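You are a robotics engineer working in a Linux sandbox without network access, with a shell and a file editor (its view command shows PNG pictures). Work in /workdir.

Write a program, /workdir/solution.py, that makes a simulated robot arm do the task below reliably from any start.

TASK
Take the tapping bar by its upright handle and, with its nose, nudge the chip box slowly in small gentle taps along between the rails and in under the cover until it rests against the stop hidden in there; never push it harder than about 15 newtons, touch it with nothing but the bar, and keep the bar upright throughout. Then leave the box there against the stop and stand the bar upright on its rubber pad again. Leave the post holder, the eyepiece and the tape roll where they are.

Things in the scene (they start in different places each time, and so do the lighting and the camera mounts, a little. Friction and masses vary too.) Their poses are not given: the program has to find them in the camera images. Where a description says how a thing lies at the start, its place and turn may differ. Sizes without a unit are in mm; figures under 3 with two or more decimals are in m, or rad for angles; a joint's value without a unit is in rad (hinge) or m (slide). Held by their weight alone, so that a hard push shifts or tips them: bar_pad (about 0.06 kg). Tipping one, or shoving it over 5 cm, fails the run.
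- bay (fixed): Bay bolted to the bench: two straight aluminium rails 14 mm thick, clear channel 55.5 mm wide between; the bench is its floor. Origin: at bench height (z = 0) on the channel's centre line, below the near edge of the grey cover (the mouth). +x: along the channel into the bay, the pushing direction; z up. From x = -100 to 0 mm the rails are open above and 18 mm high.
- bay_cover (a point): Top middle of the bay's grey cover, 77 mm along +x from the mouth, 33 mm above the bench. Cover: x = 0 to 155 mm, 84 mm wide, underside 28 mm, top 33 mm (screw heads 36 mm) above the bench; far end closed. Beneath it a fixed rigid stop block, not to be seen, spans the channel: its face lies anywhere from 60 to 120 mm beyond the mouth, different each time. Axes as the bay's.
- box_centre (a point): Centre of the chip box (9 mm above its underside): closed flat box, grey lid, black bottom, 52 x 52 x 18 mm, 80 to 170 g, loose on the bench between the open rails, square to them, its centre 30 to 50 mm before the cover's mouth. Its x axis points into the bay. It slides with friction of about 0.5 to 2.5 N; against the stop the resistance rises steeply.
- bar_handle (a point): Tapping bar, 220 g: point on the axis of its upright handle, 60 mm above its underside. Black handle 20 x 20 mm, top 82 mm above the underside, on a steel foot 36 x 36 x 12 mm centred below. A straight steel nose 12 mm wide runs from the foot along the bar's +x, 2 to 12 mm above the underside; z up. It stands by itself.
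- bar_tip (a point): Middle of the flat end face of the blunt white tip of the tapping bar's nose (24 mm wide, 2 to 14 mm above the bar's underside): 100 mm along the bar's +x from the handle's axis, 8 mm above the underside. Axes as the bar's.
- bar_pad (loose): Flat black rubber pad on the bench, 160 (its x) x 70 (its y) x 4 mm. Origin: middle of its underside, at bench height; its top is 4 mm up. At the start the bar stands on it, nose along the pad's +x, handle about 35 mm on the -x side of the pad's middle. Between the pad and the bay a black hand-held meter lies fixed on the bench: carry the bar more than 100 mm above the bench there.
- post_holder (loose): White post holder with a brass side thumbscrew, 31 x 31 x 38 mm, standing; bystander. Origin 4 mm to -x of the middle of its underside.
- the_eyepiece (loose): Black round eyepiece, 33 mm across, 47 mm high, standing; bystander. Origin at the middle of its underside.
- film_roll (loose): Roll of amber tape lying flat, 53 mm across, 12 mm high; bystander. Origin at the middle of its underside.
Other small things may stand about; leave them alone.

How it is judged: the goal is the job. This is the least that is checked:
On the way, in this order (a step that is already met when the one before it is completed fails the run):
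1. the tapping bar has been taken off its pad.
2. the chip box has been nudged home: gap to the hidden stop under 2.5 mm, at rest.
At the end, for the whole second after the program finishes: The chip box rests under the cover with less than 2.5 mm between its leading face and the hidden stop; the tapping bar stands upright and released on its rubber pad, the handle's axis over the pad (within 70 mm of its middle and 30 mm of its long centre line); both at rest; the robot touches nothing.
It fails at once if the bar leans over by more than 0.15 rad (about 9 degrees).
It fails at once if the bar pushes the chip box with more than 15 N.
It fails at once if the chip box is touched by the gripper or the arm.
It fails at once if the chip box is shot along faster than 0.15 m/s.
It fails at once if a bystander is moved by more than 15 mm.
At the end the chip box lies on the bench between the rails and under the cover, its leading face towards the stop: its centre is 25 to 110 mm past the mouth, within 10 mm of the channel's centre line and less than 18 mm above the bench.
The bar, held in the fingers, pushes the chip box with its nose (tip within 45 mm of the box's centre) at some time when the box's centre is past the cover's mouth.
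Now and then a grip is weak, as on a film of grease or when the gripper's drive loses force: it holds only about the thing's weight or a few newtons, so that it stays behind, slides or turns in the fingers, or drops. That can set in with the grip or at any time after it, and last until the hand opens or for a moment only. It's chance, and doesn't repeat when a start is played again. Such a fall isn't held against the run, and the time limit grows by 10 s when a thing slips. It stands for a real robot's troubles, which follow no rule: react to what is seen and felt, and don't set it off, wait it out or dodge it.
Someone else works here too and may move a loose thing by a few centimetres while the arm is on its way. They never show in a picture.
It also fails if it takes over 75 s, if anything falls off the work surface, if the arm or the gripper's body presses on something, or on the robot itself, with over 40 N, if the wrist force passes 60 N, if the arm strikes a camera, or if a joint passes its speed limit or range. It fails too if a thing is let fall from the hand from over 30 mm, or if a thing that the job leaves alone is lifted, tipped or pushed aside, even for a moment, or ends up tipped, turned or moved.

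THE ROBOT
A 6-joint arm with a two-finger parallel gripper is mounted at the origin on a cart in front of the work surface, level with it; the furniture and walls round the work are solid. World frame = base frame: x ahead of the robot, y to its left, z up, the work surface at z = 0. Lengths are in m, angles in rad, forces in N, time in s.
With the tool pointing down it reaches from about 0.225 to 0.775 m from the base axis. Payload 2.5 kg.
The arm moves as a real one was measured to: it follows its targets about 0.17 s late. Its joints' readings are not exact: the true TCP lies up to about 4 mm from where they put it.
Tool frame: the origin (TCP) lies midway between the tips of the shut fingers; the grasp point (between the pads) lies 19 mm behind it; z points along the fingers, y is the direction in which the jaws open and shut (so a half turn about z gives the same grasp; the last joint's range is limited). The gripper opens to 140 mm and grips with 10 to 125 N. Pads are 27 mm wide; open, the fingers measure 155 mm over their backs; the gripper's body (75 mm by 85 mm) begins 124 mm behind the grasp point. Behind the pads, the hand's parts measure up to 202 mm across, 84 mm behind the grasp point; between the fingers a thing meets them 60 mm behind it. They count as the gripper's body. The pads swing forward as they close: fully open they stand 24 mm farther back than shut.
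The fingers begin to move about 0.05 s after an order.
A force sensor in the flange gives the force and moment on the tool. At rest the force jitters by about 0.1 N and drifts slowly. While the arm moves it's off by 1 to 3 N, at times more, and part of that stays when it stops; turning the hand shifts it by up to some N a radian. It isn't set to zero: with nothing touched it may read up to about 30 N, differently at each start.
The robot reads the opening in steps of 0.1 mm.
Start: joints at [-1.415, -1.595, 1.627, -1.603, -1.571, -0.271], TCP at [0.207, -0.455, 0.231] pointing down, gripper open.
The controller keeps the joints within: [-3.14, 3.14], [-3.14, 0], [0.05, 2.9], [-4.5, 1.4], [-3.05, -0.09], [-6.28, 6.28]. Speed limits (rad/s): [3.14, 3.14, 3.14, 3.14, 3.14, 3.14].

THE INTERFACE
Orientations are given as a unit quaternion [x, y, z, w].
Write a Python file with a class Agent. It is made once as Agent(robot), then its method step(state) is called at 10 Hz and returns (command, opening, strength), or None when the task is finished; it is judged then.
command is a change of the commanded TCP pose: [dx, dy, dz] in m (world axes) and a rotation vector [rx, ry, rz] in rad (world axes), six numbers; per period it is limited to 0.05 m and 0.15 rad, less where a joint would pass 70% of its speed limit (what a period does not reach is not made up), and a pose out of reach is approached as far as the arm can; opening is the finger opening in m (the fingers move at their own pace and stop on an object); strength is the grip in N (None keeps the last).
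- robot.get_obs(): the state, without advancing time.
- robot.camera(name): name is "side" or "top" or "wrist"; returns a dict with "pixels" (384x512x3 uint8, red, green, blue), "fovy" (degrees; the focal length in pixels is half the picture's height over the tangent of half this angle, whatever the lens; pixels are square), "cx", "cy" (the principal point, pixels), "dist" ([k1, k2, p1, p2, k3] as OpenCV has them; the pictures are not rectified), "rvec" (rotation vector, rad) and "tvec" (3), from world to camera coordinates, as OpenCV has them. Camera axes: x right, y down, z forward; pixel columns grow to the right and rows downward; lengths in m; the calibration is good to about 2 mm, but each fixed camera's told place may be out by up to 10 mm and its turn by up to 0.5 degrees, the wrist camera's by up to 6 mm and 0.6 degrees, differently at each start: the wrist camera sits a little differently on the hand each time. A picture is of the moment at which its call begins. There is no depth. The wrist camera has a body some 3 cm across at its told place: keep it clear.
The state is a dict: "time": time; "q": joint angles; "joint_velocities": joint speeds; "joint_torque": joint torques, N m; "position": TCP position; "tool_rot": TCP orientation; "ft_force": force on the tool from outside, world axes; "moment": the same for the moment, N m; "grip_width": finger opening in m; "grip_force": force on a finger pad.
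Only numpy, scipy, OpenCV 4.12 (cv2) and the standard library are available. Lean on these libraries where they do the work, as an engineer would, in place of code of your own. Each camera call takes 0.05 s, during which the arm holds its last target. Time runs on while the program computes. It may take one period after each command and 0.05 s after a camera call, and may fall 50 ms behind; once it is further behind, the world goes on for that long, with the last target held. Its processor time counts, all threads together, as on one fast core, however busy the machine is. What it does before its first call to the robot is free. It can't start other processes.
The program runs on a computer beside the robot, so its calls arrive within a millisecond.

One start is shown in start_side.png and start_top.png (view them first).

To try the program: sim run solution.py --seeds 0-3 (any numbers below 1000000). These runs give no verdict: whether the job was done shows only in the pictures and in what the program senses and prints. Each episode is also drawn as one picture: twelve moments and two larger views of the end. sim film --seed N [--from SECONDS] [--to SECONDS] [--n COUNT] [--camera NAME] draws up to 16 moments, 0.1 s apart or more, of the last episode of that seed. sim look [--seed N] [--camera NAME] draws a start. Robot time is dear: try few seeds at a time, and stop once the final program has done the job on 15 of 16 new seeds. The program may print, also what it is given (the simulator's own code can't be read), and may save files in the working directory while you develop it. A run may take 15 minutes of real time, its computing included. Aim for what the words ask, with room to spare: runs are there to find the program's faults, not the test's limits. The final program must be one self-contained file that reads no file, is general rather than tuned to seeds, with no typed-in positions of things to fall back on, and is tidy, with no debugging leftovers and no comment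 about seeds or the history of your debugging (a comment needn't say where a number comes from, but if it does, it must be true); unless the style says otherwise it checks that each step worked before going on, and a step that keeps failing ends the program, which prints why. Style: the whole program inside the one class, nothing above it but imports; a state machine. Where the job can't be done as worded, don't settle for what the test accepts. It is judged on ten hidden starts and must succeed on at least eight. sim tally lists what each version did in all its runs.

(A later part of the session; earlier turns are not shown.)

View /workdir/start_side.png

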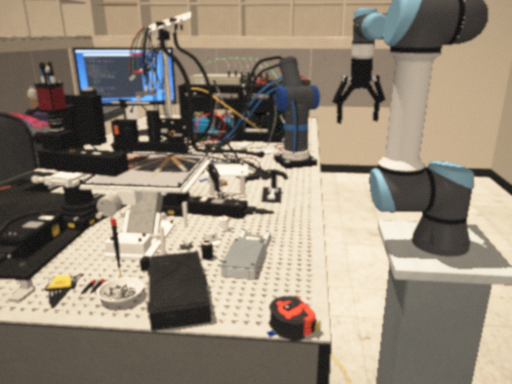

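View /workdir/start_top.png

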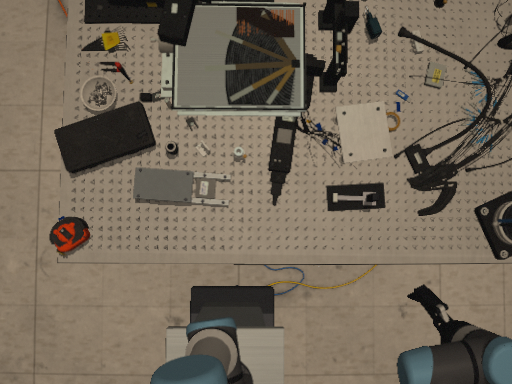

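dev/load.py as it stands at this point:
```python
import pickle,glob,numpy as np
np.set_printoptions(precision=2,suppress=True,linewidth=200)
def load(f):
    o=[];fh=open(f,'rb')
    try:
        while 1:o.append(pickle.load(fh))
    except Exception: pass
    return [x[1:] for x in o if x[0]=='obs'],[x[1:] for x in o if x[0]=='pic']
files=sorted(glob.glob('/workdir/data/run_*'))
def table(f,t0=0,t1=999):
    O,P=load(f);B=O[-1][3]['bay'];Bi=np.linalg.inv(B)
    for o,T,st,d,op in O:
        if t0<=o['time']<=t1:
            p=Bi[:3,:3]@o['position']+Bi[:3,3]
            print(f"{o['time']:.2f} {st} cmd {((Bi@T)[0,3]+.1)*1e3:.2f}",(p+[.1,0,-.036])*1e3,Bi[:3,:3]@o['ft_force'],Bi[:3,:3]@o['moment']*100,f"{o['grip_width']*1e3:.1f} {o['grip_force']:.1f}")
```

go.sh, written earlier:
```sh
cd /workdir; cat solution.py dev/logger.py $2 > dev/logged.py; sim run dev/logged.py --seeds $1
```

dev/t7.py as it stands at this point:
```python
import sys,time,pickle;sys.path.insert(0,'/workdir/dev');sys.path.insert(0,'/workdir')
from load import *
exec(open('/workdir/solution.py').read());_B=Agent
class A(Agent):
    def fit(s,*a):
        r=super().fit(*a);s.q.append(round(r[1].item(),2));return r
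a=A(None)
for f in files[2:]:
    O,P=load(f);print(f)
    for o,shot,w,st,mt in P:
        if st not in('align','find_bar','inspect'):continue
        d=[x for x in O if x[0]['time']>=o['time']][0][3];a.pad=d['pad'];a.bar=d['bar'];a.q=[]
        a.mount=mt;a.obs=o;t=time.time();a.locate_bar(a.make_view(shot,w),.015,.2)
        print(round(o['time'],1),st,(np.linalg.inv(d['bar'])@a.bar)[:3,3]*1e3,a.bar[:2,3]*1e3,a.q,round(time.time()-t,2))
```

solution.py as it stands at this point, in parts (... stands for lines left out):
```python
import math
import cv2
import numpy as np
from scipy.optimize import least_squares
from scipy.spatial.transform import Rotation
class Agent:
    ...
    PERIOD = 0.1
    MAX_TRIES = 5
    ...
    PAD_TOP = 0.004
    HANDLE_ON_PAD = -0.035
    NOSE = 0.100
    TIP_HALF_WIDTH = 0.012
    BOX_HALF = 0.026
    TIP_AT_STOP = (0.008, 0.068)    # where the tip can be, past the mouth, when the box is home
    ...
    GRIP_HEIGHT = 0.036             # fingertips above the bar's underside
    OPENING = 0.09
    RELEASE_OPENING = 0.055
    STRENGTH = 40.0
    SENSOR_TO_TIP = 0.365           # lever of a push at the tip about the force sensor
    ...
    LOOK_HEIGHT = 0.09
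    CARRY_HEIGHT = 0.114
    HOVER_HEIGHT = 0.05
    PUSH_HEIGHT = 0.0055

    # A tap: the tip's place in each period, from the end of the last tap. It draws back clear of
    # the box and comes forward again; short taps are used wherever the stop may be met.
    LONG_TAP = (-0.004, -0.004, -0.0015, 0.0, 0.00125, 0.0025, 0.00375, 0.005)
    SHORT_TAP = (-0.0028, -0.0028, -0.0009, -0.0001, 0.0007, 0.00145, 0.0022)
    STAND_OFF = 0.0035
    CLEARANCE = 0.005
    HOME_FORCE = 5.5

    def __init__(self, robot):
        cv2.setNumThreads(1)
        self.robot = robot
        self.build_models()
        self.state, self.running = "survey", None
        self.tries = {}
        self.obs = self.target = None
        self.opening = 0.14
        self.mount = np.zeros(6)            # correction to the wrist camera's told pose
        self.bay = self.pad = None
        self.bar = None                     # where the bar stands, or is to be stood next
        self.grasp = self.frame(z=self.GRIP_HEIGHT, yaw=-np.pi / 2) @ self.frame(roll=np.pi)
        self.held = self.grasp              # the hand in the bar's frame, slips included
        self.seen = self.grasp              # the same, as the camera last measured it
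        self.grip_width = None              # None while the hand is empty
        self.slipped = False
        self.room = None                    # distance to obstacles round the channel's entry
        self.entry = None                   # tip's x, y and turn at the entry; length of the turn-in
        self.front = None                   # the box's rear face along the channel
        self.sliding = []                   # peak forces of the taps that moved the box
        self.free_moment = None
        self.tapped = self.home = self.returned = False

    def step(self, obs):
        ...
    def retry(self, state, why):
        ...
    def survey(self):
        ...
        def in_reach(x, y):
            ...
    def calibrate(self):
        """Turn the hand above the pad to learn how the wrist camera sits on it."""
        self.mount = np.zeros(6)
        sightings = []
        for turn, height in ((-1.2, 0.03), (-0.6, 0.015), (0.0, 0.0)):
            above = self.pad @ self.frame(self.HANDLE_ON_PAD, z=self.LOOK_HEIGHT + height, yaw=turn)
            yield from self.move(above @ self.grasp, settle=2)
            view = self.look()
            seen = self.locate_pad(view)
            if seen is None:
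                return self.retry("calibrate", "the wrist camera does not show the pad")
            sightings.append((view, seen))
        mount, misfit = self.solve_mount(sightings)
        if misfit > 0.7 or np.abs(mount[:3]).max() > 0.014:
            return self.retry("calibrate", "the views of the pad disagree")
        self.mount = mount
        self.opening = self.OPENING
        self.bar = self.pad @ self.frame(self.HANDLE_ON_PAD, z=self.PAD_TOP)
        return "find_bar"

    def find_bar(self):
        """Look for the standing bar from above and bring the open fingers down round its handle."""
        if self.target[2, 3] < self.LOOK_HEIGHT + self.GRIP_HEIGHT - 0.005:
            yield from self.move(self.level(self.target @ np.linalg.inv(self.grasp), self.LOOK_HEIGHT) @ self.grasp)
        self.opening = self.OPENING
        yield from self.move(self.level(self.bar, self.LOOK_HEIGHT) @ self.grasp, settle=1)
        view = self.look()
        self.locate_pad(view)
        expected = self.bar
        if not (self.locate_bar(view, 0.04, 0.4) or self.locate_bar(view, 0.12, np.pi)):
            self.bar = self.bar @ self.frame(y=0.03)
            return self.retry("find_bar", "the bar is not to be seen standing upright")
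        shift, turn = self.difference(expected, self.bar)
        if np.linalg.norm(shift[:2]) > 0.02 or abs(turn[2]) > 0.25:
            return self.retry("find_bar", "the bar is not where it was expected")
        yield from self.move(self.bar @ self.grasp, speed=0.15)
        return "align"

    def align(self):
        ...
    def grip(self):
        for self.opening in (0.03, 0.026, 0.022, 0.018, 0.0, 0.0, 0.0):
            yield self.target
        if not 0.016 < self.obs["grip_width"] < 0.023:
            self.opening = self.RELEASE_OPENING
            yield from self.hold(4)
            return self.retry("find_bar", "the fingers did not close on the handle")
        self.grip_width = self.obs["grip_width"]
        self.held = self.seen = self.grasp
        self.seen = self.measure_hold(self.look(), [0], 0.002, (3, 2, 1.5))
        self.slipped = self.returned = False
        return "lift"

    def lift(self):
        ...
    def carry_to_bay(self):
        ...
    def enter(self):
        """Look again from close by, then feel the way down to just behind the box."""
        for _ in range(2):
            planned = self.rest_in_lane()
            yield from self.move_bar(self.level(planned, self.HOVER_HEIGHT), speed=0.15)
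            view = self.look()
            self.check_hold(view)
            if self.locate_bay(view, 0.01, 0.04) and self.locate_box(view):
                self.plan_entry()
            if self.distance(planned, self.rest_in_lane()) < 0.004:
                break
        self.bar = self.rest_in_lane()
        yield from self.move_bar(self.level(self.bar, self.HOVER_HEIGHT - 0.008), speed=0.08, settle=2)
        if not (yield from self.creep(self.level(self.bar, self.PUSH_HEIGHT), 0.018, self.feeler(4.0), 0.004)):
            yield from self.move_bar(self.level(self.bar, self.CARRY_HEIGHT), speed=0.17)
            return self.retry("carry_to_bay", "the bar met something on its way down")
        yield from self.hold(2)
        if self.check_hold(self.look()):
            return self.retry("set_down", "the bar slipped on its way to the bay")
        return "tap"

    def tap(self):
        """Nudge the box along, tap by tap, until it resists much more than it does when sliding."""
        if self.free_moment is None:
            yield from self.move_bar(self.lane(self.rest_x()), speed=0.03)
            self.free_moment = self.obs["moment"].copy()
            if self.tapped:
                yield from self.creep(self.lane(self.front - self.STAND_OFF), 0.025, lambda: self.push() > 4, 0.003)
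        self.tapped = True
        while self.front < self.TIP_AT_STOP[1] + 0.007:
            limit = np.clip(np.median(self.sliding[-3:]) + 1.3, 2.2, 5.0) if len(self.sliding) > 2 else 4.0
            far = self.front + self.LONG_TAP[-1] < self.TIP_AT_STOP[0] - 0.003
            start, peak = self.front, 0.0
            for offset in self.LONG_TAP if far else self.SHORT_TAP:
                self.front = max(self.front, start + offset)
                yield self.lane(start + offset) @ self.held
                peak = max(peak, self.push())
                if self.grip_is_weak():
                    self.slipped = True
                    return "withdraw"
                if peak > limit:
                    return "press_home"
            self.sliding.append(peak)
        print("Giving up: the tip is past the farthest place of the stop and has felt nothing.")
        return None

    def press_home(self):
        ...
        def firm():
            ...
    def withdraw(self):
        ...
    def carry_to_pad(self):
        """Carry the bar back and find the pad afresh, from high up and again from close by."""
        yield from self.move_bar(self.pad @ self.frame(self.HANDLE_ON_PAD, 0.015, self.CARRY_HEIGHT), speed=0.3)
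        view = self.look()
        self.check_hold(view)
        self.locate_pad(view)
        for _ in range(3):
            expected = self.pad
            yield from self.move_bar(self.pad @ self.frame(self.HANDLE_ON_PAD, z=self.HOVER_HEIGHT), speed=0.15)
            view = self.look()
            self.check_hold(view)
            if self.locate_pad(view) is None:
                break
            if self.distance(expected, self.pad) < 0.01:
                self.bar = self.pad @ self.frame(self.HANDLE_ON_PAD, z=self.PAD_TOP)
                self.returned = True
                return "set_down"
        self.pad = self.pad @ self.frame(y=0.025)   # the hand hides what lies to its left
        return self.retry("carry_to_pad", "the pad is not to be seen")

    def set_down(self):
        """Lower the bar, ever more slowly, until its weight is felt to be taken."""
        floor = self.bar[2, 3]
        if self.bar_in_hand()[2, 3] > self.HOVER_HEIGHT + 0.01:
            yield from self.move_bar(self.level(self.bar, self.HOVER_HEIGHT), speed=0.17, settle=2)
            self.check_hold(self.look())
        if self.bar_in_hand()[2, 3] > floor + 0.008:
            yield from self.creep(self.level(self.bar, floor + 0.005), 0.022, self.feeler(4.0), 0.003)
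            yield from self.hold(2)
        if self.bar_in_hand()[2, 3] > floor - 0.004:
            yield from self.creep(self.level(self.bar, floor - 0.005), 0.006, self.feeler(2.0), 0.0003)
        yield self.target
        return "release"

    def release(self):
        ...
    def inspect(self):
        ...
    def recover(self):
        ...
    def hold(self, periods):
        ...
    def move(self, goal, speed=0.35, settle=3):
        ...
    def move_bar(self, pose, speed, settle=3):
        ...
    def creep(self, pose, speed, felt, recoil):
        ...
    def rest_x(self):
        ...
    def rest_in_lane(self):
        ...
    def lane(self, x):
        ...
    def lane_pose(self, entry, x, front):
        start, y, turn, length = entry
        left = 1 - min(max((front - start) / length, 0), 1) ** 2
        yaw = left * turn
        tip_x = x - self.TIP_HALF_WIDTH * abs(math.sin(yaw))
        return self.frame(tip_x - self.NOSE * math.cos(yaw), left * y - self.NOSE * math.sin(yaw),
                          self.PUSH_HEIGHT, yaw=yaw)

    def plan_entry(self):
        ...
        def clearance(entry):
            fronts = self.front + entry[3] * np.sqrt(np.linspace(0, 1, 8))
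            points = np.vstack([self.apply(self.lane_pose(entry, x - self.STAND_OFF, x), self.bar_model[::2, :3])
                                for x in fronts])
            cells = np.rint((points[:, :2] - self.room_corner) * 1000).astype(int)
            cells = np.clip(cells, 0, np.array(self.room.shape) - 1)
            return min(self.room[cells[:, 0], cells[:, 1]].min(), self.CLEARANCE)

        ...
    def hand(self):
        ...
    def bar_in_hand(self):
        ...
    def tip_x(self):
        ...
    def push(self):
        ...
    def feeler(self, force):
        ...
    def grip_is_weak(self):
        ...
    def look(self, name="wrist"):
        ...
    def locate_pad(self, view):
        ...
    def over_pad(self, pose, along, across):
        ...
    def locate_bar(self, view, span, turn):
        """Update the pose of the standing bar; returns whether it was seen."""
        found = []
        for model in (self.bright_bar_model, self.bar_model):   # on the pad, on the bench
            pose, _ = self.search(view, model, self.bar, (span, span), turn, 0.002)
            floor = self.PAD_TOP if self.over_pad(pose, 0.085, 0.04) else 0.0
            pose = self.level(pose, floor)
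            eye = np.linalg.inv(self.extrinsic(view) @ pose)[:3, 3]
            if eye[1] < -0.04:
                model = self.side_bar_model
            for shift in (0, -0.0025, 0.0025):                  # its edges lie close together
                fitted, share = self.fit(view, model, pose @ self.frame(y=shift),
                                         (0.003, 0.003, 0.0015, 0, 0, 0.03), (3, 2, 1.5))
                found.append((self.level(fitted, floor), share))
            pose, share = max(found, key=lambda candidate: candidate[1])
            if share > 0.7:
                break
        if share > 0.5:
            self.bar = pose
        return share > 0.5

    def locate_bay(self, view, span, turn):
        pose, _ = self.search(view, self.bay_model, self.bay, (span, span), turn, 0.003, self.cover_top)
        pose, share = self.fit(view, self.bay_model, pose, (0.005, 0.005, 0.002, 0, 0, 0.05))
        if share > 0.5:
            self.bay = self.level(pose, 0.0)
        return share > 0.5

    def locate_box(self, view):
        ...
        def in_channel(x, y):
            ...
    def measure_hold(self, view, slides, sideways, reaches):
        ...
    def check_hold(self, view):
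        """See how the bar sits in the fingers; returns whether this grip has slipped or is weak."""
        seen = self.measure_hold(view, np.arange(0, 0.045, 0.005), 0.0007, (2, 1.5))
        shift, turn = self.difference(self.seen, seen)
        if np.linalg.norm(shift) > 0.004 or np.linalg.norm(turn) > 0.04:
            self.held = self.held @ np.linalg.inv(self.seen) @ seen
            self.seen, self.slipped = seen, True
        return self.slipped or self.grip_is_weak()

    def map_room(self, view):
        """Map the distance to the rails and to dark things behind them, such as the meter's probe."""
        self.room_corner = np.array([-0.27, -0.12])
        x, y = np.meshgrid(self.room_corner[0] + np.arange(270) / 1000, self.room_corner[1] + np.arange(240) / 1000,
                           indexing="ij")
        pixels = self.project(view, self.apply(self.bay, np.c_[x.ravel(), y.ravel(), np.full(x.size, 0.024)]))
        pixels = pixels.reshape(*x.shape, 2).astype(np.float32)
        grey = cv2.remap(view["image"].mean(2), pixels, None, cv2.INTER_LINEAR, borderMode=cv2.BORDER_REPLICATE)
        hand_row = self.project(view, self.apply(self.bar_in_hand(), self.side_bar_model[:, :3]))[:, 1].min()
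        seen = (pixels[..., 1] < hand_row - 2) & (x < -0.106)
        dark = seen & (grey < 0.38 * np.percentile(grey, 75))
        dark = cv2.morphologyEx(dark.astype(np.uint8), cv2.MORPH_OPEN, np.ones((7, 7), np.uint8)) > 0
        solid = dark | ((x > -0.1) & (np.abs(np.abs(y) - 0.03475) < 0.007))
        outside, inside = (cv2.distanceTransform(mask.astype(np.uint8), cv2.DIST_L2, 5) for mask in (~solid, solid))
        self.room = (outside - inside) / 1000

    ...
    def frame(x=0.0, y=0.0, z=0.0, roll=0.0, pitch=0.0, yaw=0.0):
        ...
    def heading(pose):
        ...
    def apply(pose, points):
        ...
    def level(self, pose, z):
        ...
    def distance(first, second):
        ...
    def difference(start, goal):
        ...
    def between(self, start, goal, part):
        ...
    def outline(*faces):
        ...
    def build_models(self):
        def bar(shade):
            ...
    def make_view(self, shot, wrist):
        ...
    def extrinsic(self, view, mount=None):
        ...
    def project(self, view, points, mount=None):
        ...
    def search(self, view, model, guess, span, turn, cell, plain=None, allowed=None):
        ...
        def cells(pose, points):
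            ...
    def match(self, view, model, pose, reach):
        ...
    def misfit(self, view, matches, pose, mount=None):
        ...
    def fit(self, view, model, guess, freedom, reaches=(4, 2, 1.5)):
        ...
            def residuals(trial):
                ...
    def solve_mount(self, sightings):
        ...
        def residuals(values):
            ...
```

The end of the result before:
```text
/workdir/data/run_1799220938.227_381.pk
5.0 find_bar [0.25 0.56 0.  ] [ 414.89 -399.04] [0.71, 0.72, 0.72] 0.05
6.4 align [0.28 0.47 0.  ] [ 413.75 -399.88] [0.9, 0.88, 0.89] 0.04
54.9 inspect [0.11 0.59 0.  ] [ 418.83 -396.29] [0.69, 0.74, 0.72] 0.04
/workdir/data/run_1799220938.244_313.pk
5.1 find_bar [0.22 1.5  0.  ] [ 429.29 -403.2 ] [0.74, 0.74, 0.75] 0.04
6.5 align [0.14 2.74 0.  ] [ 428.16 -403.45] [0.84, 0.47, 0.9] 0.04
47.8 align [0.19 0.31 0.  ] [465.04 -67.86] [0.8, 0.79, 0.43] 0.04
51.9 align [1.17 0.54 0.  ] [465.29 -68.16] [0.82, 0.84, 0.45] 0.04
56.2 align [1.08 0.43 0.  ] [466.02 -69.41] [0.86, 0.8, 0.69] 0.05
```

```bash
cd /workdir; rm data/run_*; sh dev/go.sh 11-13; sh dev/go.sh 135
```

```text
seed 11: ran (45.35 s, 1.8 s of it while the program computed)
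  peaks (forces smoothed over 0.04 s; joint_speed as a share of its limit): {'wrist_N': 9.22, 'joint_speed': 0.39}
  printed:
    [0.0 survey] [1.5 calibrate] pad=1.00 pad=0.97 pad=0.95 mount [ 1.8  1.1  3.6 -5.5  3.2  0.5] 0.26 [4.6 find_bar] pad=0.97 side_bar=0.84 side_bar=0.92 [6.3 align] [6.6 grip] h=0.92/-1.1/3 [7.3 lift] h=0.92/-1.2/3 h=0.87/-1.7/2 [9.4 carry_to_bay] h=0.76/-2.9/3 bay=0.82 box=1.00 entry [-67.   4. -25.  45.] h=0.80/-3.5/2 bay=0.89 box=0.99 entry [-68.   4. -25.  45.] [11.8 enter] h=0.83/-2.5/1 bay=0.87 box=0.90 entry [-68.   4. -25.  45.] h=0.84/-2.3/1 [16.0 tap] [31.0 press_home] The box is home, against a stop 63 mm past the mouth.
    [32.8 withdraw] h=0.87/-2.3/3 [33.7 lift] h=0.93/-2.4/4 h=0.78/-6.7/0 [35.7 carry_to_pad] h=0.67/-1.9/6 pad=0.91 h=0.93/-1.8/3 pad=0.82 [38.8 set_down] [42.2 release] [42.7 inspect] pad=0.96 side_bar=0.74 Done at 43.9 s: the bar stands on its pad again.
    [43.9 None] peak push 6.1 slide [0.3 0.4] taps 18
seed 12: ran (49.05 s, 1.85 s of it while the program computed)
  peaks (forces smoothed over 0.04 s; joint_speed as a share of its limit): {'wrist_N': 8.4, 'joint_speed': 0.39}
  printed:
    [0.0 survey] [1.6 calibrate] pad=1.00 pad=0.97 pad=0.97 mount [-0.7 -2.1 -3.4 -0.8 -3.2 -0.6] 0.24 [5.0 find_bar] pad=0.95 side_bar=0.77 side_bar=0.91 [6.7 align] [7.0 grip] h=0.97/-0.3/2 [7.7 lift] h=0.97/-0.4/2 h=0.90/-0.7/2 [9.8 carry_to_bay] h=0.92/-0.4/3 bay=0.62 box=0.90 entry [-73.   8.  -5.  30.] h=0.86/-1.9/4 bay=0.83 box=0.96 entry [-73.   0. -30.  30.] [12.5 enter] h=0.87/-0.8/4 bay=0.83 box=0.82 entry [-72.  -8. -25.  30.] h=0.90/-1.4/7 bay=0.81 box=0.76 entry [-72.  -8. -25.  30.] h=0.81/-0.2/3 [17.2 tap] [34.4 press_home] The box is home, against a stop 67 mm past the mouth.
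    [36.2 withdraw] h=0.79/-2.8/6 [37.1 lift] h=0.84/-2.2/5 h=0.86/-1.8/6 [39.1 carry_to_pad] h=0.71/-1.2/5 pad=0.88 h=0.94/-1.3/2 pad=0.77 [42.5 set_down] [45.9 release] [46.4 inspect] pad=0.97 side_bar=0.77 Done at 47.6 s: the bar stands on its pad again.
    [47.6 None] peak push 6.6 slide [0.4 0.5] taps 21
seed 13: ran (56.7 s, 1.75 s of it while the program computed)
  peaks (forces smoothed over 0.04 s; joint_speed as a share of its limit): {'wrist_N': 9.56, 'joint_speed': 0.39}
  printed:
    [0.0 survey] [1.6 calibrate] pad=1.00 pad=0.89 pad=0.89 mount [ 1.6 -1.1 -2.4  1.9  5.6  0.5] 0.25 [4.9 find_bar] pad=0.90 side_bar=0.76 side_bar=0.86 [6.6 align] [6.9 grip] h=0.85/-1.1/3 [7.6 lift] h=0.85/-1.3/3 h=0.81/-1.4/3 [9.7 carry_to_bay] h=0.88/-1.4/3 bay=0.87 box=0.93 entry [-71.   4.   0.  45.] h=0.87/-1.4/5 bay=0.84 box=0.94 entry [-70.   4.   0.  30.] [12.5 enter] h=0.83/-1.3/3 bay=0.75 box=0.87 entry [-71.   4.   0.  45.] h=0.78/-3.8/2 [16.8 tap] [41.7 press_home] The box is home, against a stop 93 mm past the mouth.
    [43.5 withdraw] h=0.81/-2.5/5 [44.9 lift] h=0.81/-3.9/4 h=0.78/-1.7/2 [46.9 carry_to_pad] h=0.84/-1.0/9 pad=0.88 h=0.88/-2.0/2 pad=0.78 [50.1 set_down] [53.6 release] [54.1 inspect] pad=0.95 side_bar=0.81 Done at 55.3 s: the bar stands on its pad again.
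    [55.3 None] peak push 6.0 slide [0.3 0.3] taps 32
seed 11 drawn, picture: /workdir/pics/film_12_11.png
seed 12 drawn, picture: /workdir/pics/film_12_12.png
seed 13 drawn, picture: /workdir/pics/film_12_13.png
3 run
seed 135: ran (47.99 s, 2.04 s of it while the program computed)
  peaks (forces smoothed over 0.04 s; joint_speed as a share of its limit): {'wrist_N': 11.17, 'joint_speed': 0.41}
  printed:
    [0.0 survey] [1.5 calibrate] pad=0.98 pad=0.95 pad=0.91 mount [-2.6 -1.9  5.6 -2.5 -1.4 -0.3] 0.27 [4.7 find_bar] pad=0.89 side_bar=0.68 side_bar=0.88 [6.5 align] [6.8 grip] h=0.88/-1.2/4 [7.5 lift] h=0.88/-1.2/4 h=0.83/-2.1/5 [9.6 carry_to_bay] h=0.79/-1.0/5 bay=0.70 box=0.79 entry [-59.   0. -20.  45.] h=0.78/-1.3/5 bay=0.80 box=0.82 entry [-60. -12. -40.  30.] [12.2 enter] h=0.83/-2.1/5 bay=0.88 box=0.74 entry [-60. -12. -40.  30.] h=0.83/-0.8/4 [16.5 tap] [33.4 press_home] The box is home, against a stop 71 mm past the mouth.
    [35.1 withdraw] h=0.64/-2.4/9 [36.1 lift] h=0.70/-1.2/5 h=0.81/-1.0/5 [38.1 carry_to_pad] h=0.73/-1.5/4 pad=0.88 h=0.82/-1.9/5 pad=0.77 [41.4 set_down] [44.8 release] [45.3 inspect] pad=0.94 side_bar=0.69 Done at 46.5 s: the bar stands on its pad again.
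    [46.5 None] peak push 5.5 slide [0.4 0.4] taps 21
seed 135 drawn, picture: /workdir/pics/film_13_135.png
1 run
```

```bash
cd /workdir; python3 - <<'E'
s=open('solution.py').read()
def rep(a,b):
    global s
    assert s.count(a)==1,(s.count(a),a)
    s=s.replace(a,b)
rep("np.linalg.norm(shift) > 0.004 or","np.linalg.norm(shift) > 0.005 or")
a=s.index("        if not (yield from self.creep(self.level(self.bar, self.PUSH_HEIGHT)");b=s.index('    def tap(self)')
s=s[:a]+'''        clear = yield from self.creep(self.level(self.bar, self.push_height), 0.018, self.feeler(4.0), 0.004)
        yield from self.hold(3)
        if self.check_hold(self.look()):
            return self.retry("set_down", "the bar slipped on its way to the bay")
        if not clear:
            height = self.bar_in_hand()[2, 3]
            if height > self.PUSH_HEIGHT + 0.009:
                yield from self.move_bar(self.level(self.bar, self.CARRY_HEIGHT), speed=0.17)
                return self.retry("carry_to_bay", "the bar met something on its way down")
            self.push_height = height   # that low, it was the bench: stay where the bar sprang back to
        return "tap"

'''+s[b:]
rep("self.PUSH_HEIGHT, yaw=yaw)","self.push_height, yaw=yaw)")
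rep('''        self.slipped = False
        self.room = None ''','''        self.slipped = False
        self.push_height = self.PUSH_HEIGHT
        self.room = None ''')
rep('''        self.slipped = self.returned = False
''','''        self.slipped = self.returned = False
        self.push_height = self.PUSH_HEIGHT
''')
rep('''            yield from self.hold(2)
        if self.bar_in_hand()[2, 3] > floor - 0.004:''','''            yield from self.hold(2)
        expected = self.pad
        if self.returned and self.locate_pad(self.look()) is not None and self.distance(expected, self.pad) > 0.01:
            yield from self.move_bar(self.level(self.bar, self.HOVER_HEIGHT), speed=0.15, settle=0)
            return self.retry("carry_to_pad", "the pad has been moved")
        if self.bar_in_hand()[2, 3] > floor - 0.004:''')
rep('''        """Carry the bar back and find the pad afresh, from high up and again from close by."""
''','''        """Carry the bar back and find the pad afresh, from high up and again from close by."""
        self.returned = False
''')
rep('''                found.append((self.level(fitted, floor), share))
''','''                found.append((self.level(fitted, floor), share if self.shows_handle(view, fitted) else 0.0))
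''')
rep('''    def locate_bay(''','''    def shows_handle(self, view, pose):
        """Whether the picture is black where a bar of this pose would have its handle."""
        axis = self.project(view, self.apply(pose, np.array([[0, 0, z] for z in (0.04, 0.06, 0.08)])))
        grey = view["image"].mean(2)
        shades = cv2.remap(grey, axis[None].astype(np.float32), None, cv2.INTER_LINEAR, borderValue=255)
        return shades.max() < 0.45 * np.percentile(grey[::4, ::4], 75)

    def locate_bay(''')
rep("            self.bar = self.bar @ self.frame(y=0.03)\n","            self.bar = self.bar @ self.frame(y=0.03)    # the hand hides what lies to its left\n")
rep('''        self.room = None                    # distance to obstacles round the channel's entry
''','''        self.room = None                    # distance to obstacles round the channel's entry
''')
rep("        self.room_corner = np.array([-0.27, -0.12])\n","")
rep("    CLEARANCE = 0.005\n    HOME_FORCE = 5.5\n",'''    HOME_FORCE = 5.5

    # The way into the channel.
    CLEARANCE = 0.005
    ROOM_CORNER = (-0.27, -0.12)    # of the millimetre map of obstacles, in the bay's frame
''')
s=s.replace("self.room_corner","self.ROOM_CORNER")
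open('solution.py','w').write(s)
E
python3 dev/t7.py 2>&1 | head -0
cat > dev/t8.py <<'E'
import sys,time,pickle,copy;sys.path.insert(0,'/workdir/dev');sys.path.insert(0,'/workdir')
from load import *
from solution import Agent
import cv2
a=Agent(None)
for f in files:
    O,P=load(f);C=[p for p in P if p[3]=='calibrate'][:3];pad=[x for x in O if x[3]['pad'] is not None and x[2]=='find_bar'][0][3]['pad']
    r=[]
    for which in (1,2):
      for d in ((0,0),(.01,0),(0,.01),(.007,.007),(.007,-.007),(.02,0),(0,.02)):
        a.mount=np.zeros(6);a.pad=pad;S=[]
        for i,p in enumerate(C):
            v=a.make_view(p[1],True)
            if i>=which: v['told']=v['told']@a.frame(-d[0],-d[1])
            S.append((v,a.locate_pad(v)))
        m,mis=a.solve_mount(S);r.append(mis)
    print(np.array(r))
    for o,shot,w,st,mt in P:
        if st in('align','find_bar','inspect'):
            d=[x for x in O if x[0]['time']>=o['time']][0][3];a.mount=mt;v=a.make_view(shot,w);g=v['image'].mean(2)
            ax=a.project(v,a.apply(d['bar'],np.array([[0,0,z] for z in (.04,.06,.08)]))).round().astype(int)
            print('  ',st,g[ax[:,1],ax[:,0]]/np.percentile(g,75),a.shows_handle(v,d['bar']))
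E
python3 dev/t8.py
cat > dev/inj1.py <<'E'

_L=Agent
class Agent(_L):
    """Staged faults: the bar is left on the bench part-way, turned; later a weak grip is faked while tapping."""
    staged=False;faked=False
    def carry_to_bay(s):
        if s.staged: return (yield from super().carry_to_bay())
        s.staged=True
        spot=s.bay@s.frame(-.25,.08,yaw=.7);spot[0,3]=.385
        yield from s.move_bar(s.level(spot,.114),.3,0);yield from s.move_bar(s.level(spot,.008),.2)
        w=s.grip_width;s.grip_width=None;s.opening=.05
        yield from s.hold(4);yield from s.move_bar(s.level(spot,.114),.3,0)
        yield from s.move_bar(s.level(spot,.114)@s.frame(.05,0,yaw=-.7),.3,0)
        s.grip_width=w;s.opening=0
        yield from s.hold(20)
    def grip_is_weak(s):
        if s.state=='tap' and s.front>0 and not s.faked: s.faked=True;return True
        return super().grip_is_weak()
E
sh dev/go.sh 11 dev/inj1.py
```

```text
[0.24 1.38 1.01 1.06 1.36 2.83 2.19 0.24 1.13 0.49 2.21 1.69 2.48 0.95]
   find_bar [0.19 0.21 0.2 ] True
   align [0.14 0.16 0.17] True
   inspect [0.18 0.2  0.2 ] True
[0.24 1.22 0.75 1.71 2.14 2.54 1.21 0.24 1.29 0.73 1.55 0.89 2.8  1.41]
   find_bar [0.05 0.1  0.08] True
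   align [0.05 0.08 0.07] True
   inspect [0.06 0.09 0.08] True
[0.26 1.65 0.85 1.   1.37 3.21 1.57 0.26 1.47 0.54 2.04 0.4  2.71 0.88]
   find_bar [0.14 0.17 0.15] True
   align [0.08 0.14 0.14] True
   inspect [0.09 0.16 0.15] True
[0.27 1.8  0.51 1.1  1.58 3.27 1.76 0.27 1.59 0.79 1.93 0.36 2.75 1.24]
   find_bar [0.05 0.1  0.15] True
   align [0.06 0.09 0.08] True
   inspect [0.08 0.09 0.07] True
seed 11: ran (65.6 s, 2.65 s of it while the program computed)
  peaks (forces smoothed over 0.04 s; joint_speed as a share of its limit): {'wrist_N': 13.52, 'joint_speed': 0.51}
  printed:
    [0.0 survey] [1.6 calibrate] pad=1.00 pad=0.96 pad=0.95 mount [ 1.7  1.2  3.6 -5.4  3.5  0.5] 0.26 [4.7 find_bar] pad=0.97 side_bar=0.85 side_bar=0.91 [6.4 align] [6.7 grip] h=0.94/-1.1/1 [7.4 lift] h=0.91/-4.6/3 7.8 s: the grip gave way while lifting; trying again.
    [7.8 set_down] [8.3 release] side_bar=0.94 [8.8 align] [9.5 grip] h=0.95/-0.9/1 [10.2 lift] h=0.93/-1.0/2 h=0.89/-1.9/1 [12.3 carry_to_bay] [16.5 recover] 17.1 s: the bar dropped out of the fingers; trying again.
    [17.1 find_bar] pad=0.98 side_bar=0.25 side_bar=0.73 17.4 s: the bar is not where it was expected; trying again.
    pad=0.65 side_bar=0.72 side_bar=0.84 [20.5 align] [20.8 grip] h=0.89/-3.2/5 [21.5 lift] h=0.92/-3.6/7 h=0.93/-3.3/7 [23.6 carry_to_bay] h=0.80/-3.3/9 bay=0.83 box=1.00 entry [-68.   4. -25.  45.] h=0.86/-3.4/7 bay=0.87 box=1.00 entry [-68.  -8. -35.  45.] [25.7 enter] h=0.86/-3.0/4 bay=0.95 box=0.90 entry [-68.  -8. -35.  45.] h=0.77/-3.0/5 [29.9 tap] [41.4 withdraw] h=0.84/-2.9/7 42.1 s: the grip gave way in the bay; trying again.
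    [42.1 set_down] [43.4 release] side_bar=0.81 [43.9 align] [44.2 grip] h=0.88/-2.3/4 [44.9 lift] h=0.88/-2.6/6 [45.7 tap] [51.2 press_home] The box is home, against a stop 63 mm past the mouth.
    [53.0 withdraw] h=0.84/-2.3/6 [53.9 lift] h=0.87/-2.5/6 h=0.79/-4.9/2 [55.9 carry_to_pad] h=0.74/-1.8/9 pad=0.92 h=0.92/-1.6/3 pad=0.86 [59.0 set_down] pad=0.82 [62.5 release] [63.0 inspect] pad=0.94 side_bar=0.81 Done at 64.2 s: the bar stands on its pad again.
    [64.2 None] peak push 6.2 slide [0.3 0.4] taps 18
seed 11 drawn, picture: /workdir/pics/film_14_11.png
1 run
```

```bash
cd /workdir; python3 - <<'E'
s=open('solution.py').read()
def rep(a,b):
    global s
    assert s.count(a)==1,(s.count(a),a)
    s=s.replace(a,b)
rep('''        if misfit > 0.7 or np.abs(mount[:3]).max() > 0.014:
            return self.retry("calibrate", "the views of the pad disagree")
''','''        why = "the views of the pad disagree"   # as they do if it is moved meanwhile
        if misfit > 0.45 + 0.15 * self.tries.get(why, 0) or np.abs(mount[:3]).max() > 0.014:
            return self.retry("calibrate", why)
''')
open('solution.py','w').write(s)
E
sed -n 1,520p solution.py; awk 'length>120' solution.py
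```

```text
import math

import cv2
import numpy as np
from scipy.optimize import least_squares
from scipy.spatial.transform import Rotation


class Agent:
    """Taps the chip box home with the tapping bar, then stands the bar on its pad again.

    A state machine. Each state is a generator method: it yields one hand pose per control
    period and returns the name of the next state, or None to end the program.

        survey > calibrate > find_bar > align > grip > lift > carry_to_bay > enter > tap >
        press_home > withdraw > lift > carry_to_pad > set_down > release > inspect

    A bar that slips is stood down and gripped afresh (set_down > release > align); one that
    drops is looked for again (recover > find_bar). Poses are 4x4 matrices, lengths are in m.
    """

    PERIOD = 0.1
    MAX_TRIES = 5

    # The things.
    PAD_TOP = 0.004
    HANDLE_ON_PAD = -0.035
    NOSE = 0.100
    TIP_HALF_WIDTH = 0.012
    BOX_HALF = 0.026
    TIP_AT_STOP = (0.008, 0.068)    # where the tip can be, past the mouth, when the box is home

    # The hand. The jaws close along the nose, so that the push cannot turn the bar between them.
    GRIP_HEIGHT = 0.036             # fingertips above the bar's underside
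    OPENING = 0.09
    RELEASE_OPENING = 0.055
    STRENGTH = 40.0
    SENSOR_TO_TIP = 0.365           # lever of a push at the tip about the force sensor

    # Heights of the bar's underside above the bench.
    LOOK_HEIGHT = 0.09
    CARRY_HEIGHT = 0.114
    HOVER_HEIGHT = 0.05
    PUSH_HEIGHT = 0.0055

    # A tap: the tip's place in each period, from the end of the last tap. It draws back clear of
    # the box and comes forward again; short taps are used wherever the stop may be met.
    LONG_TAP = (-0.004, -0.004, -0.0015, 0.0, 0.00125, 0.0025, 0.00375, 0.005)
    SHORT_TAP = (-0.0028, -0.0028, -0.0009, -0.0001, 0.0007, 0.00145, 0.0022)
    STAND_OFF = 0.0035
    HOME_FORCE = 5.5

    # The way into the channel.
    CLEARANCE = 0.005
    ROOM_CORNER = (-0.27, -0.12)    # of the millimetre map of obstacles, in the bay's frame

    def __init__(self, robot):
        cv2.setNumThreads(1)
        self.robot = robot
        self.build_models()
        self.state, self.running = "survey", None
        self.tries = {}
        self.obs = self.target = None
        self.opening = 0.14
        self.mount = np.zeros(6)            # correction to the wrist camera's told pose
        self.bay = self.pad = None
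        self.bar = None                     # where the bar stands, or is to be stood next
        self.grasp = self.frame(z=self.GRIP_HEIGHT, yaw=-np.pi / 2) @ self.frame(roll=np.pi)
        self.held = self.grasp              # the hand in the bar's frame, slips included
        self.seen = self.grasp              # the same, as the camera last measured it
        self.grip_width = None              # None while the hand is empty
        self.slipped = False
        self.push_height = self.PUSH_HEIGHT
        self.room = None                    # distance to obstacles round the channel's entry
        self.entry = None                   # tip's x, y and turn at the entry; length of the turn-in
        self.front = None                   # the box's rear face along the channel
        self.sliding = []                   # peak forces of the taps that moved the box
        self.free_moment = None
        self.tapped = self.home = self.returned = False

    def step(self, obs):
        self.obs = obs
        if self.target is None:
            self.target = self.hand()
        if self.grip_width is not None and obs["grip_width"] < 0.6 * self.grip_width:
            self.state, self.running = "recover", None
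        while self.state is not None:
            if self.running is None:
                self.running = getattr(self, self.state)()
            try:
                goal = next(self.running)
            except StopIteration as outcome:
                self.state, self.running = outcome.value, None
                continue
            command = np.concatenate(self.difference(self.target, goal))
            self.target = goal
            return command, self.opening, self.STRENGTH
        return None

    def retry(self, state, why):
        """The state to go on with after a failed step, or None if it has failed too often."""
        self.tries[why] = self.tries.get(why, 0) + 1
        if self.tries[why] >= self.MAX_TRIES:
            print(f"Giving up at {self.obs['time']:.1f} s: {why}.")
            return None
        print(f"{self.obs['time']:.1f} s: {why}; trying again.")
        return state

    # -------------------------------------------------------------------- states

    def survey(self):
        """Find the bay and the pad roughly, anywhere in reach, with the top camera."""
        view = self.look("top")
        ahead, span = self.frame(0.5), (0.2, 0.55)

        def in_reach(x, y):
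            return np.hypot(x, y) < 0.7

        self.bay, bay_score = self.search(view, self.bay_model, ahead, span, np.pi, 0.004, self.cover_top, in_reach)
        self.pad, pad_score = self.search(view, self.loaded_pad_model, ahead, span, np.pi, 0.004, None, in_reach)
        yield self.target
        if bay_score < 0.2 or pad_score < 0.5:
            return self.retry("survey", "the top camera does not show the bay and the bar on its pad")
        return "calibrate"

    def calibrate(self):
        """Turn the hand above the pad to learn how the wrist camera sits on it."""
        self.mount = np.zeros(6)
        sightings = []
        for turn, height in ((-1.2, 0.03), (-0.6, 0.015), (0.0, 0.0)):
            above = self.pad @ self.frame(self.HANDLE_ON_PAD, z=self.LOOK_HEIGHT + height, yaw=turn)
            yield from self.move(above @ self.grasp, settle=2)
            view = self.look()
            seen = self.locate_pad(view)
            if seen is None:
                return self.retry("calibrate", "the wrist camera does not show the pad")
            sightings.append((view, seen))
        mount, misfit = self.solve_mount(sightings)
        why = "the views of the pad disagree"   # as they do if it is moved meanwhile
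        if misfit > 0.45 + 0.15 * self.tries.get(why, 0) or np.abs(mount[:3]).max() > 0.014:
            return self.retry("calibrate", why)
        self.mount = mount
        self.opening = self.OPENING
        self.bar = self.pad @ self.frame(self.HANDLE_ON_PAD, z=self.PAD_TOP)
        return "find_bar"

    def find_bar(self):
        """Look for the standing bar from above and bring the open fingers down round its handle."""
        if self.target[2, 3] < self.LOOK_HEIGHT + self.GRIP_HEIGHT - 0.005:
            yield from self.move(self.level(self.target @ np.linalg.inv(self.grasp), self.LOOK_HEIGHT) @ self.grasp)
        self.opening = self.OPENING
        yield from self.move(self.level(self.bar, self.LOOK_HEIGHT) @ self.grasp, settle=1)
        view = self.look()
        self.locate_pad(view)
        expected = self.bar
        if not (self.locate_bar(view, 0.04, 0.4) or self.locate_bar(view, 0.12, np.pi)):
            self.bar = self.bar @ self.frame(y=0.03)    # the hand hides what lies to its left
            return self.retry("find_bar", "the bar is not to be seen standing upright")
        shift, turn = self.difference(expected, self.bar)
        if np.linalg.norm(shift[:2]) > 0.02 or abs(turn[2]) > 0.25:
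            return self.retry("find_bar", "the bar is not where it was expected")
        yield from self.move(self.bar @ self.grasp, speed=0.15)
        return "align"

    def align(self):
        """Take a last, close look and centre the fingers on the handle."""
        expected = self.bar
        if not self.locate_bar(self.look(), 0.015, 0.2) or self.distance(expected, self.bar) > 0.012:
            return self.retry("find_bar", "the handle is not between the fingers")
        self.opening = 0.036
        yield from self.move(self.bar @ self.grasp, speed=0.05, settle=2)
        return "grip"

    def grip(self):
        for self.opening in (0.03, 0.026, 0.022, 0.018, 0.0, 0.0, 0.0):
            yield self.target
        if not 0.016 < self.obs["grip_width"] < 0.023:
            self.opening = self.RELEASE_OPENING
            yield from self.hold(4)
            return self.retry("find_bar", "the fingers did not close on the handle")
        self.grip_width = self.obs["grip_width"]
        self.held = self.seen = self.grasp
        self.seen = self.measure_hold(self.look(), [0], 0.002, (3, 2, 1.5))
        self.slipped = self.returned = False
        self.push_height = self.PUSH_HEIGHT
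        return "lift"

    def lift(self):
        """Lift a little and see that the bar comes along, then go up to the carrying height."""
        resume = not self.home and self.entry is not None and self.distance(self.bar, self.rest_in_lane()) < 0.008
        for height, speed in ((self.bar[2, 3] + 0.012, 0.05), (self.CARRY_HEIGHT, 0.17)):
            for pose in self.move_bar(self.level(self.bar, height), speed):
                yield pose
                if self.grip_is_weak():
                    self.slipped = True
                    break
            if self.check_hold(self.look()):
                return self.retry("set_down", "the grip gave way while lifting")
            if resume:
                return "tap"
        return "carry_to_pad" if self.home else "carry_to_bay"

    def carry_to_bay(self):
        """Carry the bar over to the bay, measure the bay and the box, and choose the way in."""
        for aside in (0.0, 0.07):
            yield from self.move_bar(self.bay @ self.frame(-0.19, aside, self.CARRY_HEIGHT), speed=0.3)
            view = self.look()
            self.check_hold(view)
            if not (self.locate_bay(view, 0.05, 0.2) or self.locate_bay(view, 0.15, np.pi)):
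                return self.retry("carry_to_bay", "the wrist camera does not show the bay")
            if not self.locate_box(view):
                return self.retry("carry_to_bay", "the chip box is not to be seen between the rails")
            self.map_room(view)
            self.plan_entry()
            if self.entry[1:3] == (0, 0):
                break   # otherwise something is near the lane: step aside to see all of it
        return "enter"

    def enter(self):
        """Look again from close by, then feel the way down to just behind the box."""
        for _ in range(2):
            planned = self.rest_in_lane()
            yield from self.move_bar(self.level(planned, self.HOVER_HEIGHT), speed=0.15)
            view = self.look()
            self.check_hold(view)
            if self.locate_bay(view, 0.01, 0.04) and self.locate_box(view):
                self.plan_entry()
            if self.distance(planned, self.rest_in_lane()) < 0.004:
                break
        self.bar = self.rest_in_lane()
        yield from self.move_bar(self.level(self.bar, self.HOVER_HEIGHT - 0.008), speed=0.08, settle=2)
        clear = yield from self.creep(self.level(self.bar, self.push_height), 0.018, self.feeler(4.0), 0.004)
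        yield from self.hold(3)
        if self.check_hold(self.look()):
            return self.retry("set_down", "the bar slipped on its way to the bay")
        if not clear:
            height = self.bar_in_hand()[2, 3]
            if height > self.PUSH_HEIGHT + 0.009:
                yield from self.move_bar(self.level(self.bar, self.CARRY_HEIGHT), speed=0.17)
                return self.retry("carry_to_bay", "the bar met something on its way down")
            self.push_height = height   # that low, it was the bench: stay where the bar sprang back to
        return "tap"

    def tap(self):
        """Nudge the box along, tap by tap, until it resists much more than it does when sliding."""
        if self.free_moment is None:
            yield from self.move_bar(self.lane(self.rest_x()), speed=0.03)
            self.free_moment = self.obs["moment"].copy()
            if self.tapped:
                yield from self.creep(self.lane(self.front - self.STAND_OFF), 0.025, lambda: self.push() > 4, 0.003)
        self.tapped = True
        while self.front < self.TIP_AT_STOP[1] + 0.007:
            limit = np.clip(np.median(self.sliding[-3:]) + 1.3, 2.2, 5.0) if len(self.sliding) > 2 else 4.0
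            far = self.front + self.LONG_TAP[-1] < self.TIP_AT_STOP[0] - 0.003
            start, peak = self.front, 0.0
            for offset in self.LONG_TAP if far else self.SHORT_TAP:
                self.front = max(self.front, start + offset)
                yield self.lane(start + offset) @ self.held
                peak = max(peak, self.push())
                if self.grip_is_weak():
                    self.slipped = True
                    return "withdraw"
                if peak > limit:
                    return "press_home"
            self.sliding.append(peak)
        print("Giving up: the tip is past the farthest place of the stop and has felt nothing.")
        return None

    def press_home(self):
        """Draw back and press once more, very slowly: the stop is firm, sticking friction is not."""
        reached = self.tip_x()
        for offset in (-0.004, -0.003, -0.002, -0.0015, -0.0015):
            yield self.lane(reached + offset) @ self.held
        forces = []

        def firm():
            forces.append(self.push())
            return forces[-1] > self.HOME_FORCE or self.grip_is_weak()

        moved_on = yield from self.creep(self.lane(reached + 0.0025), 0.0025, firm, 0.003)
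        if moved_on:
            self.front = reached + 0.0025
            self.sliding += [np.median(forces[-5:])] * 2
            return "tap"
        self.front = self.tip_x()
        if self.grip_is_weak():
            self.slipped = True
        elif self.front < self.TIP_AT_STOP[0] - 0.005:
            return self.retry("press_home", "the box is stuck short of the stop")
        else:
            self.home = True
            print(f"The box is home, against a stop {1000 * (self.front + 2 * self.BOX_HALF):.0f} mm past the mouth.")
        return "withdraw"

    def withdraw(self):
        """Draw the nose out from under the cover."""
        self.free_moment = None
        self.bar = self.rest_in_lane()
        yield from self.move_bar(self.lane(self.rest_x()), speed=0.08)
        if self.check_hold(self.look()):
            return self.retry("set_down", "the grip gave way in the bay")
        return "lift"

    def carry_to_pad(self):
        """Carry the bar back and find the pad afresh, from high up and again from close by."""
        self.returned = False
        yield from self.move_bar(self.pad @ self.frame(self.HANDLE_ON_PAD, 0.015, self.CARRY_HEIGHT), speed=0.3)
        view = self.look()
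        self.check_hold(view)
        self.locate_pad(view)
        for _ in range(3):
            expected = self.pad
            yield from self.move_bar(self.pad @ self.frame(self.HANDLE_ON_PAD, z=self.HOVER_HEIGHT), speed=0.15)
            view = self.look()
            self.check_hold(view)
            if self.locate_pad(view) is None:
                break
            if self.distance(expected, self.pad) < 0.01:
                self.bar = self.pad @ self.frame(self.HANDLE_ON_PAD, z=self.PAD_TOP)
                self.returned = True
                return "set_down"
        self.pad = self.pad @ self.frame(y=0.025)   # the hand hides what lies to its left
        return self.retry("carry_to_pad", "the pad is not to be seen")

    def set_down(self):
        """Lower the bar, ever more slowly, until its weight is felt to be taken."""
        floor = self.bar[2, 3]
        if self.bar_in_hand()[2, 3] > self.HOVER_HEIGHT + 0.01:
            yield from self.move_bar(self.level(self.bar, self.HOVER_HEIGHT), speed=0.17, settle=2)
            self.check_hold(self.look())
        if self.bar_in_hand()[2, 3] > floor + 0.008:
            yield from self.creep(self.level(self.bar, floor + 0.005), 0.022, self.feeler(4.0), 0.003)
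            yield from self.hold(2)
        expected = self.pad
        if self.returned and self.locate_pad(self.look()) is not None and self.distance(expected, self.pad) > 0.01:
            yield from self.move_bar(self.level(self.bar, self.HOVER_HEIGHT), speed=0.15, settle=0)
            return self.retry("carry_to_pad", "the pad has been moved")
        if self.bar_in_hand()[2, 3] > floor - 0.004:
            yield from self.creep(self.level(self.bar, floor - 0.005), 0.006, self.feeler(2.0), 0.0003)
        yield self.target
        return "release"

    def release(self):
        self.grip_width = None
        for self.opening in (0.022, 0.026, 0.035, self.RELEASE_OPENING, self.RELEASE_OPENING):
            yield self.target
        if self.obs["grip_width"] < 0.04:
            return self.retry("release", "the fingers do not open")
        return "inspect" if self.returned else "align"

    def inspect(self):
        """Rise clear of the handle and see that the bar stands on its pad."""
        yield from self.move(self.level(self.bar, self.LOOK_HEIGHT) @ self.grasp, speed=0.15, settle=0)
        self.opening = self.OPENING
        yield from self.hold(3)
        view = self.look()
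        self.locate_pad(view)
        if not (self.locate_bar(view, 0.04, 0.4) and self.over_pad(self.bar, 0.06, 0.02)):
            return self.retry("find_bar", "the bar does not stand on its pad")
        print(f"Done at {self.obs['time']:.1f} s: the bar stands on its pad again.")
        return None

    def recover(self):
        """The fingers have shut on nothing: stop, and look for the bar below."""
        self.grip_width = self.free_moment = None
        self.bar = self.level(self.bar_in_hand(), 0.0)
        self.opening = self.RELEASE_OPENING
        yield from self.hold(6)
        return self.retry("find_bar", "the bar dropped out of the fingers")

    # -------------------------------------------------------------------- motion

    def hold(self, periods):
        for _ in range(periods):
            yield self.target

    def move(self, goal, speed=0.35, settle=3):
        """Ease the hand along a straight line to the goal and let the arm catch up."""
        start = self.target
        shift, turn = self.difference(start, goal)
        duration = np.pi / 2 * max(np.linalg.norm(shift) / speed, np.linalg.norm(turn) / 1.4)
        for part in 0.5 - 0.5 * np.cos(np.linspace(0, np.pi, math.ceil(duration / self.PERIOD) + 1)[1:]):
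            yield self.between(start, goal, part)
        yield from self.hold(settle)

    def move_bar(self, pose, speed, settle=3):
        yield from self.move(pose @ self.held, speed, settle)

    def creep(self, pose, speed, felt, recoil):
        """Move the held bar steadily; if something is felt, stop, spring back and return False."""
        start, goal = self.target, pose @ self.held
        length = max(np.linalg.norm(goal[:3, 3] - start[:3, 3]), 1e-4)
        periods = math.ceil(length / speed / self.PERIOD)
        for period in range(1, periods + 2):
            yield self.between(start, goal, min(period / periods, 1))
            if felt():
                covered = (self.obs["position"] - start[:3, 3]) @ (goal[:3, 3] - start[:3, 3]) / length
                yield self.between(start, goal, (covered - recoil) / length)
                return False
        return True

    def rest_x(self):
        """Place of the tip that is clear of both the box and the cover."""
        return min(self.front - self.STAND_OFF, -0.018)

    def rest_in_lane(self):
        return self.level(self.lane(self.rest_x()), 0.0)

    def lane(self, x):
        """The pushing pose of the bar that has the tip's foremost corner at x along the channel."""
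        return self.bay @ self.lane_pose(self.entry, x, max(x, self.front))

    def lane_pose(self, entry, x, front):
        start, y, turn, length = entry
        left = 1 - min(max((front - start) / length, 0), 1) ** 2
        yaw = left * turn
        tip_x = x - self.TIP_HALF_WIDTH * abs(math.sin(yaw))
        return self.frame(tip_x - self.NOSE * math.cos(yaw), left * y - self.NOSE * math.sin(yaw),
                          self.push_height, yaw=yaw)

    def plan_entry(self):
        """Come in straight if there is room; else askew, straightening out during the first taps."""
        def clearance(entry):
            fronts = self.front + entry[3] * np.sqrt(np.linspace(0, 1, 8))
            points = np.vstack([self.apply(self.lane_pose(entry, x - self.STAND_OFF, x), self.bar_model[::2, :3])
                                for x in fronts])
            cells = np.rint((points[:, :2] - self.ROOM_CORNER) * 1000).astype(int)
            cells = np.clip(cells, 0, np.array(self.room.shape) - 1)
            return min(self.room[cells[:, 0], cells[:, 1]].min(), self.CLEARANCE)

        self.entry = (self.front, 0, 0, 0.03)
        if clearance(self.entry) < self.CLEARANCE:
            options = [(self.front, y, turn, length) for turn in np.radians(np.arange(-50, 21, 5))
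                       for y in np.arange(-12, 13, 4) / 1000 for length in (0.03, 0.045)]
            self.entry = max([self.entry] + options,
                             key=lambda entry: clearance(entry) - 0.002 * abs(entry[2]) - 0.02 * abs(entry[1]))

    # --------------------------------------------------------------------- touch

    def hand(self):
        return self.frame(*self.obs["position"], *Rotation.from_quat(self.obs["tool_rot"]).as_rotvec())

    def bar_in_hand(self):
        return self.hand() @ np.linalg.inv(self.held)

    def tip_x(self):
        bar = np.linalg.inv(self.bay) @ self.bar_in_hand()
        return bar[0, 3] + self.NOSE * bar[0, 0] + self.TIP_HALF_WIDTH * abs(bar[0, 1])

    def push(self):
        """Force on the tip along the channel, from the moment, which is far quieter than the force."""
        return (self.obs["moment"] - self.free_moment) @ self.bay[:3, 1] / self.SENSOR_TO_TIP

    def feeler(self, force):
        """A test for something bearing on the bar from below, compared with now."""
        lift, moment = self.obs["ft_force"][2], self.obs["moment"].copy()
        return lambda: (self.obs["ft_force"][2] - lift > force
                        or np.linalg.norm(self.obs["moment"] - moment) > 0.35)

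    def grip_is_weak(self):
        return self.obs["grip_force"] < 0.3 * self.STRENGTH or self.obs["grip_width"] > self.grip_width + 0.0025

    # ------------------------------------------------------------ finding things

    def look(self, name="wrist"):
        return self.make_view(self.robot.camera(name), name == "wrist")

    def locate_pad(self, view):
        """Update the pad's pose; returns it as fitted in this view, or None if it is not seen."""
        pose, _ = self.search(view, self.pad_model, self.pad, (0.07, 0.07), 0.5, 0.003)
        pose, share = self.fit(view, self.pad_model, pose, (0.005, 0.005, 0.005, 0, 0, 0.05))
        if share < 0.45:
            return None
        self.pad = self.level(pose, 0.0)
        return pose

    def over_pad(self, pose, along, across):
        x, y = (np.linalg.inv(self.pad) @ pose)[:2, 3]
        return abs(x) < along and abs(y) < across

    def locate_bar(self, view, span, turn):
        """Update the pose of the standing bar; returns whether it was seen."""
        found = []
        for model in (self.bright_bar_model, self.bar_model):   # on the pad, on the bench
            pose, _ = self.search(view, model, self.bar, (span, span), turn, 0.002)
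            floor = self.PAD_TOP if self.over_pad(pose, 0.085, 0.04) else 0.0
            pose = self.level(pose, floor)
            eye = np.linalg.inv(self.extrinsic(view) @ pose)[:3, 3]
            if eye[1] < -0.04:
                model = self.side_bar_model
            for shift in (0, -0.0025, 0.0025):                  # its edges lie close together
                fitted, share = self.fit(view, model, pose @ self.frame(y=shift),
                                         (0.003, 0.003, 0.0015, 0, 0, 0.03), (3, 2, 1.5))
                found.append((self.level(fitted, floor), share if self.shows_handle(view, fitted) else 0.0))
            pose, share = max(found, key=lambda candidate: candidate[1])
            if share > 0.7:
                break
        if share > 0.5:
            self.bar = pose
        return share > 0.5

    def shows_handle(self, view, pose):
        """Whether the picture is black where a bar of this pose would have its handle."""
        axis = self.project(view, self.apply(pose, np.array([[0, 0, z] for z in (0.04, 0.06, 0.08)])))
        grey = view["image"].mean(2)
        shades = cv2.remap(grey, axis[None].astype(np.float32), None, cv2.INTER_LINEAR, borderValue=255)
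        return shades.max() < 0.45 * np.percentile(grey[::4, ::4], 75)

    def locate_bay(self, view, span, turn):
        pose, _ = self.search(view, self.bay_model, self.bay, (span, span), turn, 0.003, self.cover_top)
        pose, share = self.fit(view, self.bay_model, pose, (0.005, 0.005, 0.002, 0, 0, 0.05))
        if share > 0.5:
            self.bay = self.level(pose, 0.0)
        return share > 0.5

    def locate_box(self, view):
        """Update the box's rear face; once it has been tapped towards the cover, it is known by touch."""
        if self.tapped and self.front > -0.04:
            return True
        to_bay = np.linalg.inv(self.bay)
```

```bash
cd /workdir; python3 - <<'E'
s=open('solution.py').read()
s=s.replace('''    def grip(self):
''','''    def grip(self):
        """Close gently on the handle and note how the bar sits in the fingers."""
''').replace('''    def release(self):
''','''    def release(self):
        """Open gently, leaving the fingers round the handle."""
''')
open('solution.py','w').write(s)
E
sim run solution.py --seeds 200-203; sim run solution.py --seeds 204-207
```

```text
seed 200: ran (59.12 s, 1.67 s of it while the program computed)
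  peaks (forces smoothed over 0.04 s; joint_speed as a share of its limit): {'wrist_N': 12.07, 'joint_speed': 0.38}
  printed:
    The box is home, against a stop 109 mm past the mouth.
    Done at 57.7 s: the bar stands on its pad again.
seed 201: ran (56.13 s, 1.83 s of it while the program computed)
  peaks (forces smoothed over 0.04 s; joint_speed as a share of its limit): {'wrist_N': 7.91, 'joint_speed': 0.38}
  printed:
    The box is home, against a stop 91 mm past the mouth.
    Done at 54.7 s: the bar stands on its pad again.
seed 202: ran (53.76 s, 1.76 s of it while the program computed)
  peaks (forces smoothed over 0.04 s; joint_speed as a share of its limit): {'wrist_N': 10.58, 'joint_speed': 0.39}
  printed:
    8.3 s: the grip gave way while lifting; trying again.
    The box is home, against a stop 76 mm past the mouth.
    Done at 52.3 s: the bar stands on its pad again.
seed 203: ran (48.85 s, 1.7 s of it while the program computed)
  peaks (forces smoothed over 0.04 s; joint_speed as a share of its limit): {'wrist_N': 12.7, 'joint_speed': 0.38}
  printed:
    The box is home, against a stop 76 mm past the mouth.
    Done at 47.4 s: the bar stands on its pad again.
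seed 200 drawn, picture: /workdir/pics/film_18_200.png
seed 201 drawn, picture: /workdir/pics/film_18_201.png
seed 202 drawn, picture: /workdir/pics/film_18_202.png
seed 203 drawn, picture: /workdir/pics/film_18_203.png
4 run
seed 204: ran (47.62 s, 1.57 s of it while the program computed)
  peaks (forces smoothed over 0.04 s; joint_speed as a share of its limit): {'wrist_N': 9.76, 'joint_speed': 0.38}
  printed:
    7.4 s: the grip gave way while lifting; trying again.
    10.1 s: the grip gave way while lifting; trying again.
    The box is home, against a stop 58 mm past the mouth.
    Done at 46.1 s: the bar stands on its pad again.
seed 205: ran (51.31 s, 1.66 s of it while the program computed)
  peaks (forces smoothed over 0.04 s; joint_speed as a share of its limit): {'wrist_N': 9.9, 'joint_speed': 0.38}
  printed:
    The box is home, against a stop 82 mm past the mouth.
    Done at 49.9 s: the bar stands on its pad again.
seed 206: ran (61.57 s, 1.82 s of it while the program computed)
  peaks (forces smoothed over 0.04 s; joint_speed as a share of its limit): {'wrist_N': 11.12, 'joint_speed': 0.38}
  printed:
    The box is home, against a stop 113 mm past the mouth.
    Done at 60.1 s: the bar stands on its pad again.
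seed 207: ran (59.88 s, 1.82 s of it while the program computed)
  peaks (forces smoothed over 0.04 s; joint_speed as a share of its limit): {'wrist_N': 8.84, 'joint_speed': 0.38}
  printed:
    The box is home, against a stop 110 mm past the mouth.
    Done at 58.5 s: the bar stands on its pad again.
seed 204 drawn, picture: /workdir/pics/film_22_204.png
seed 205 drawn, picture: /workdir/pics/film_22_205.png
seed 206 drawn, picture: /workdir/pics/film_22_206.png
seed 207 drawn, picture: /workdir/pics/film_22_207.png
4 run
```

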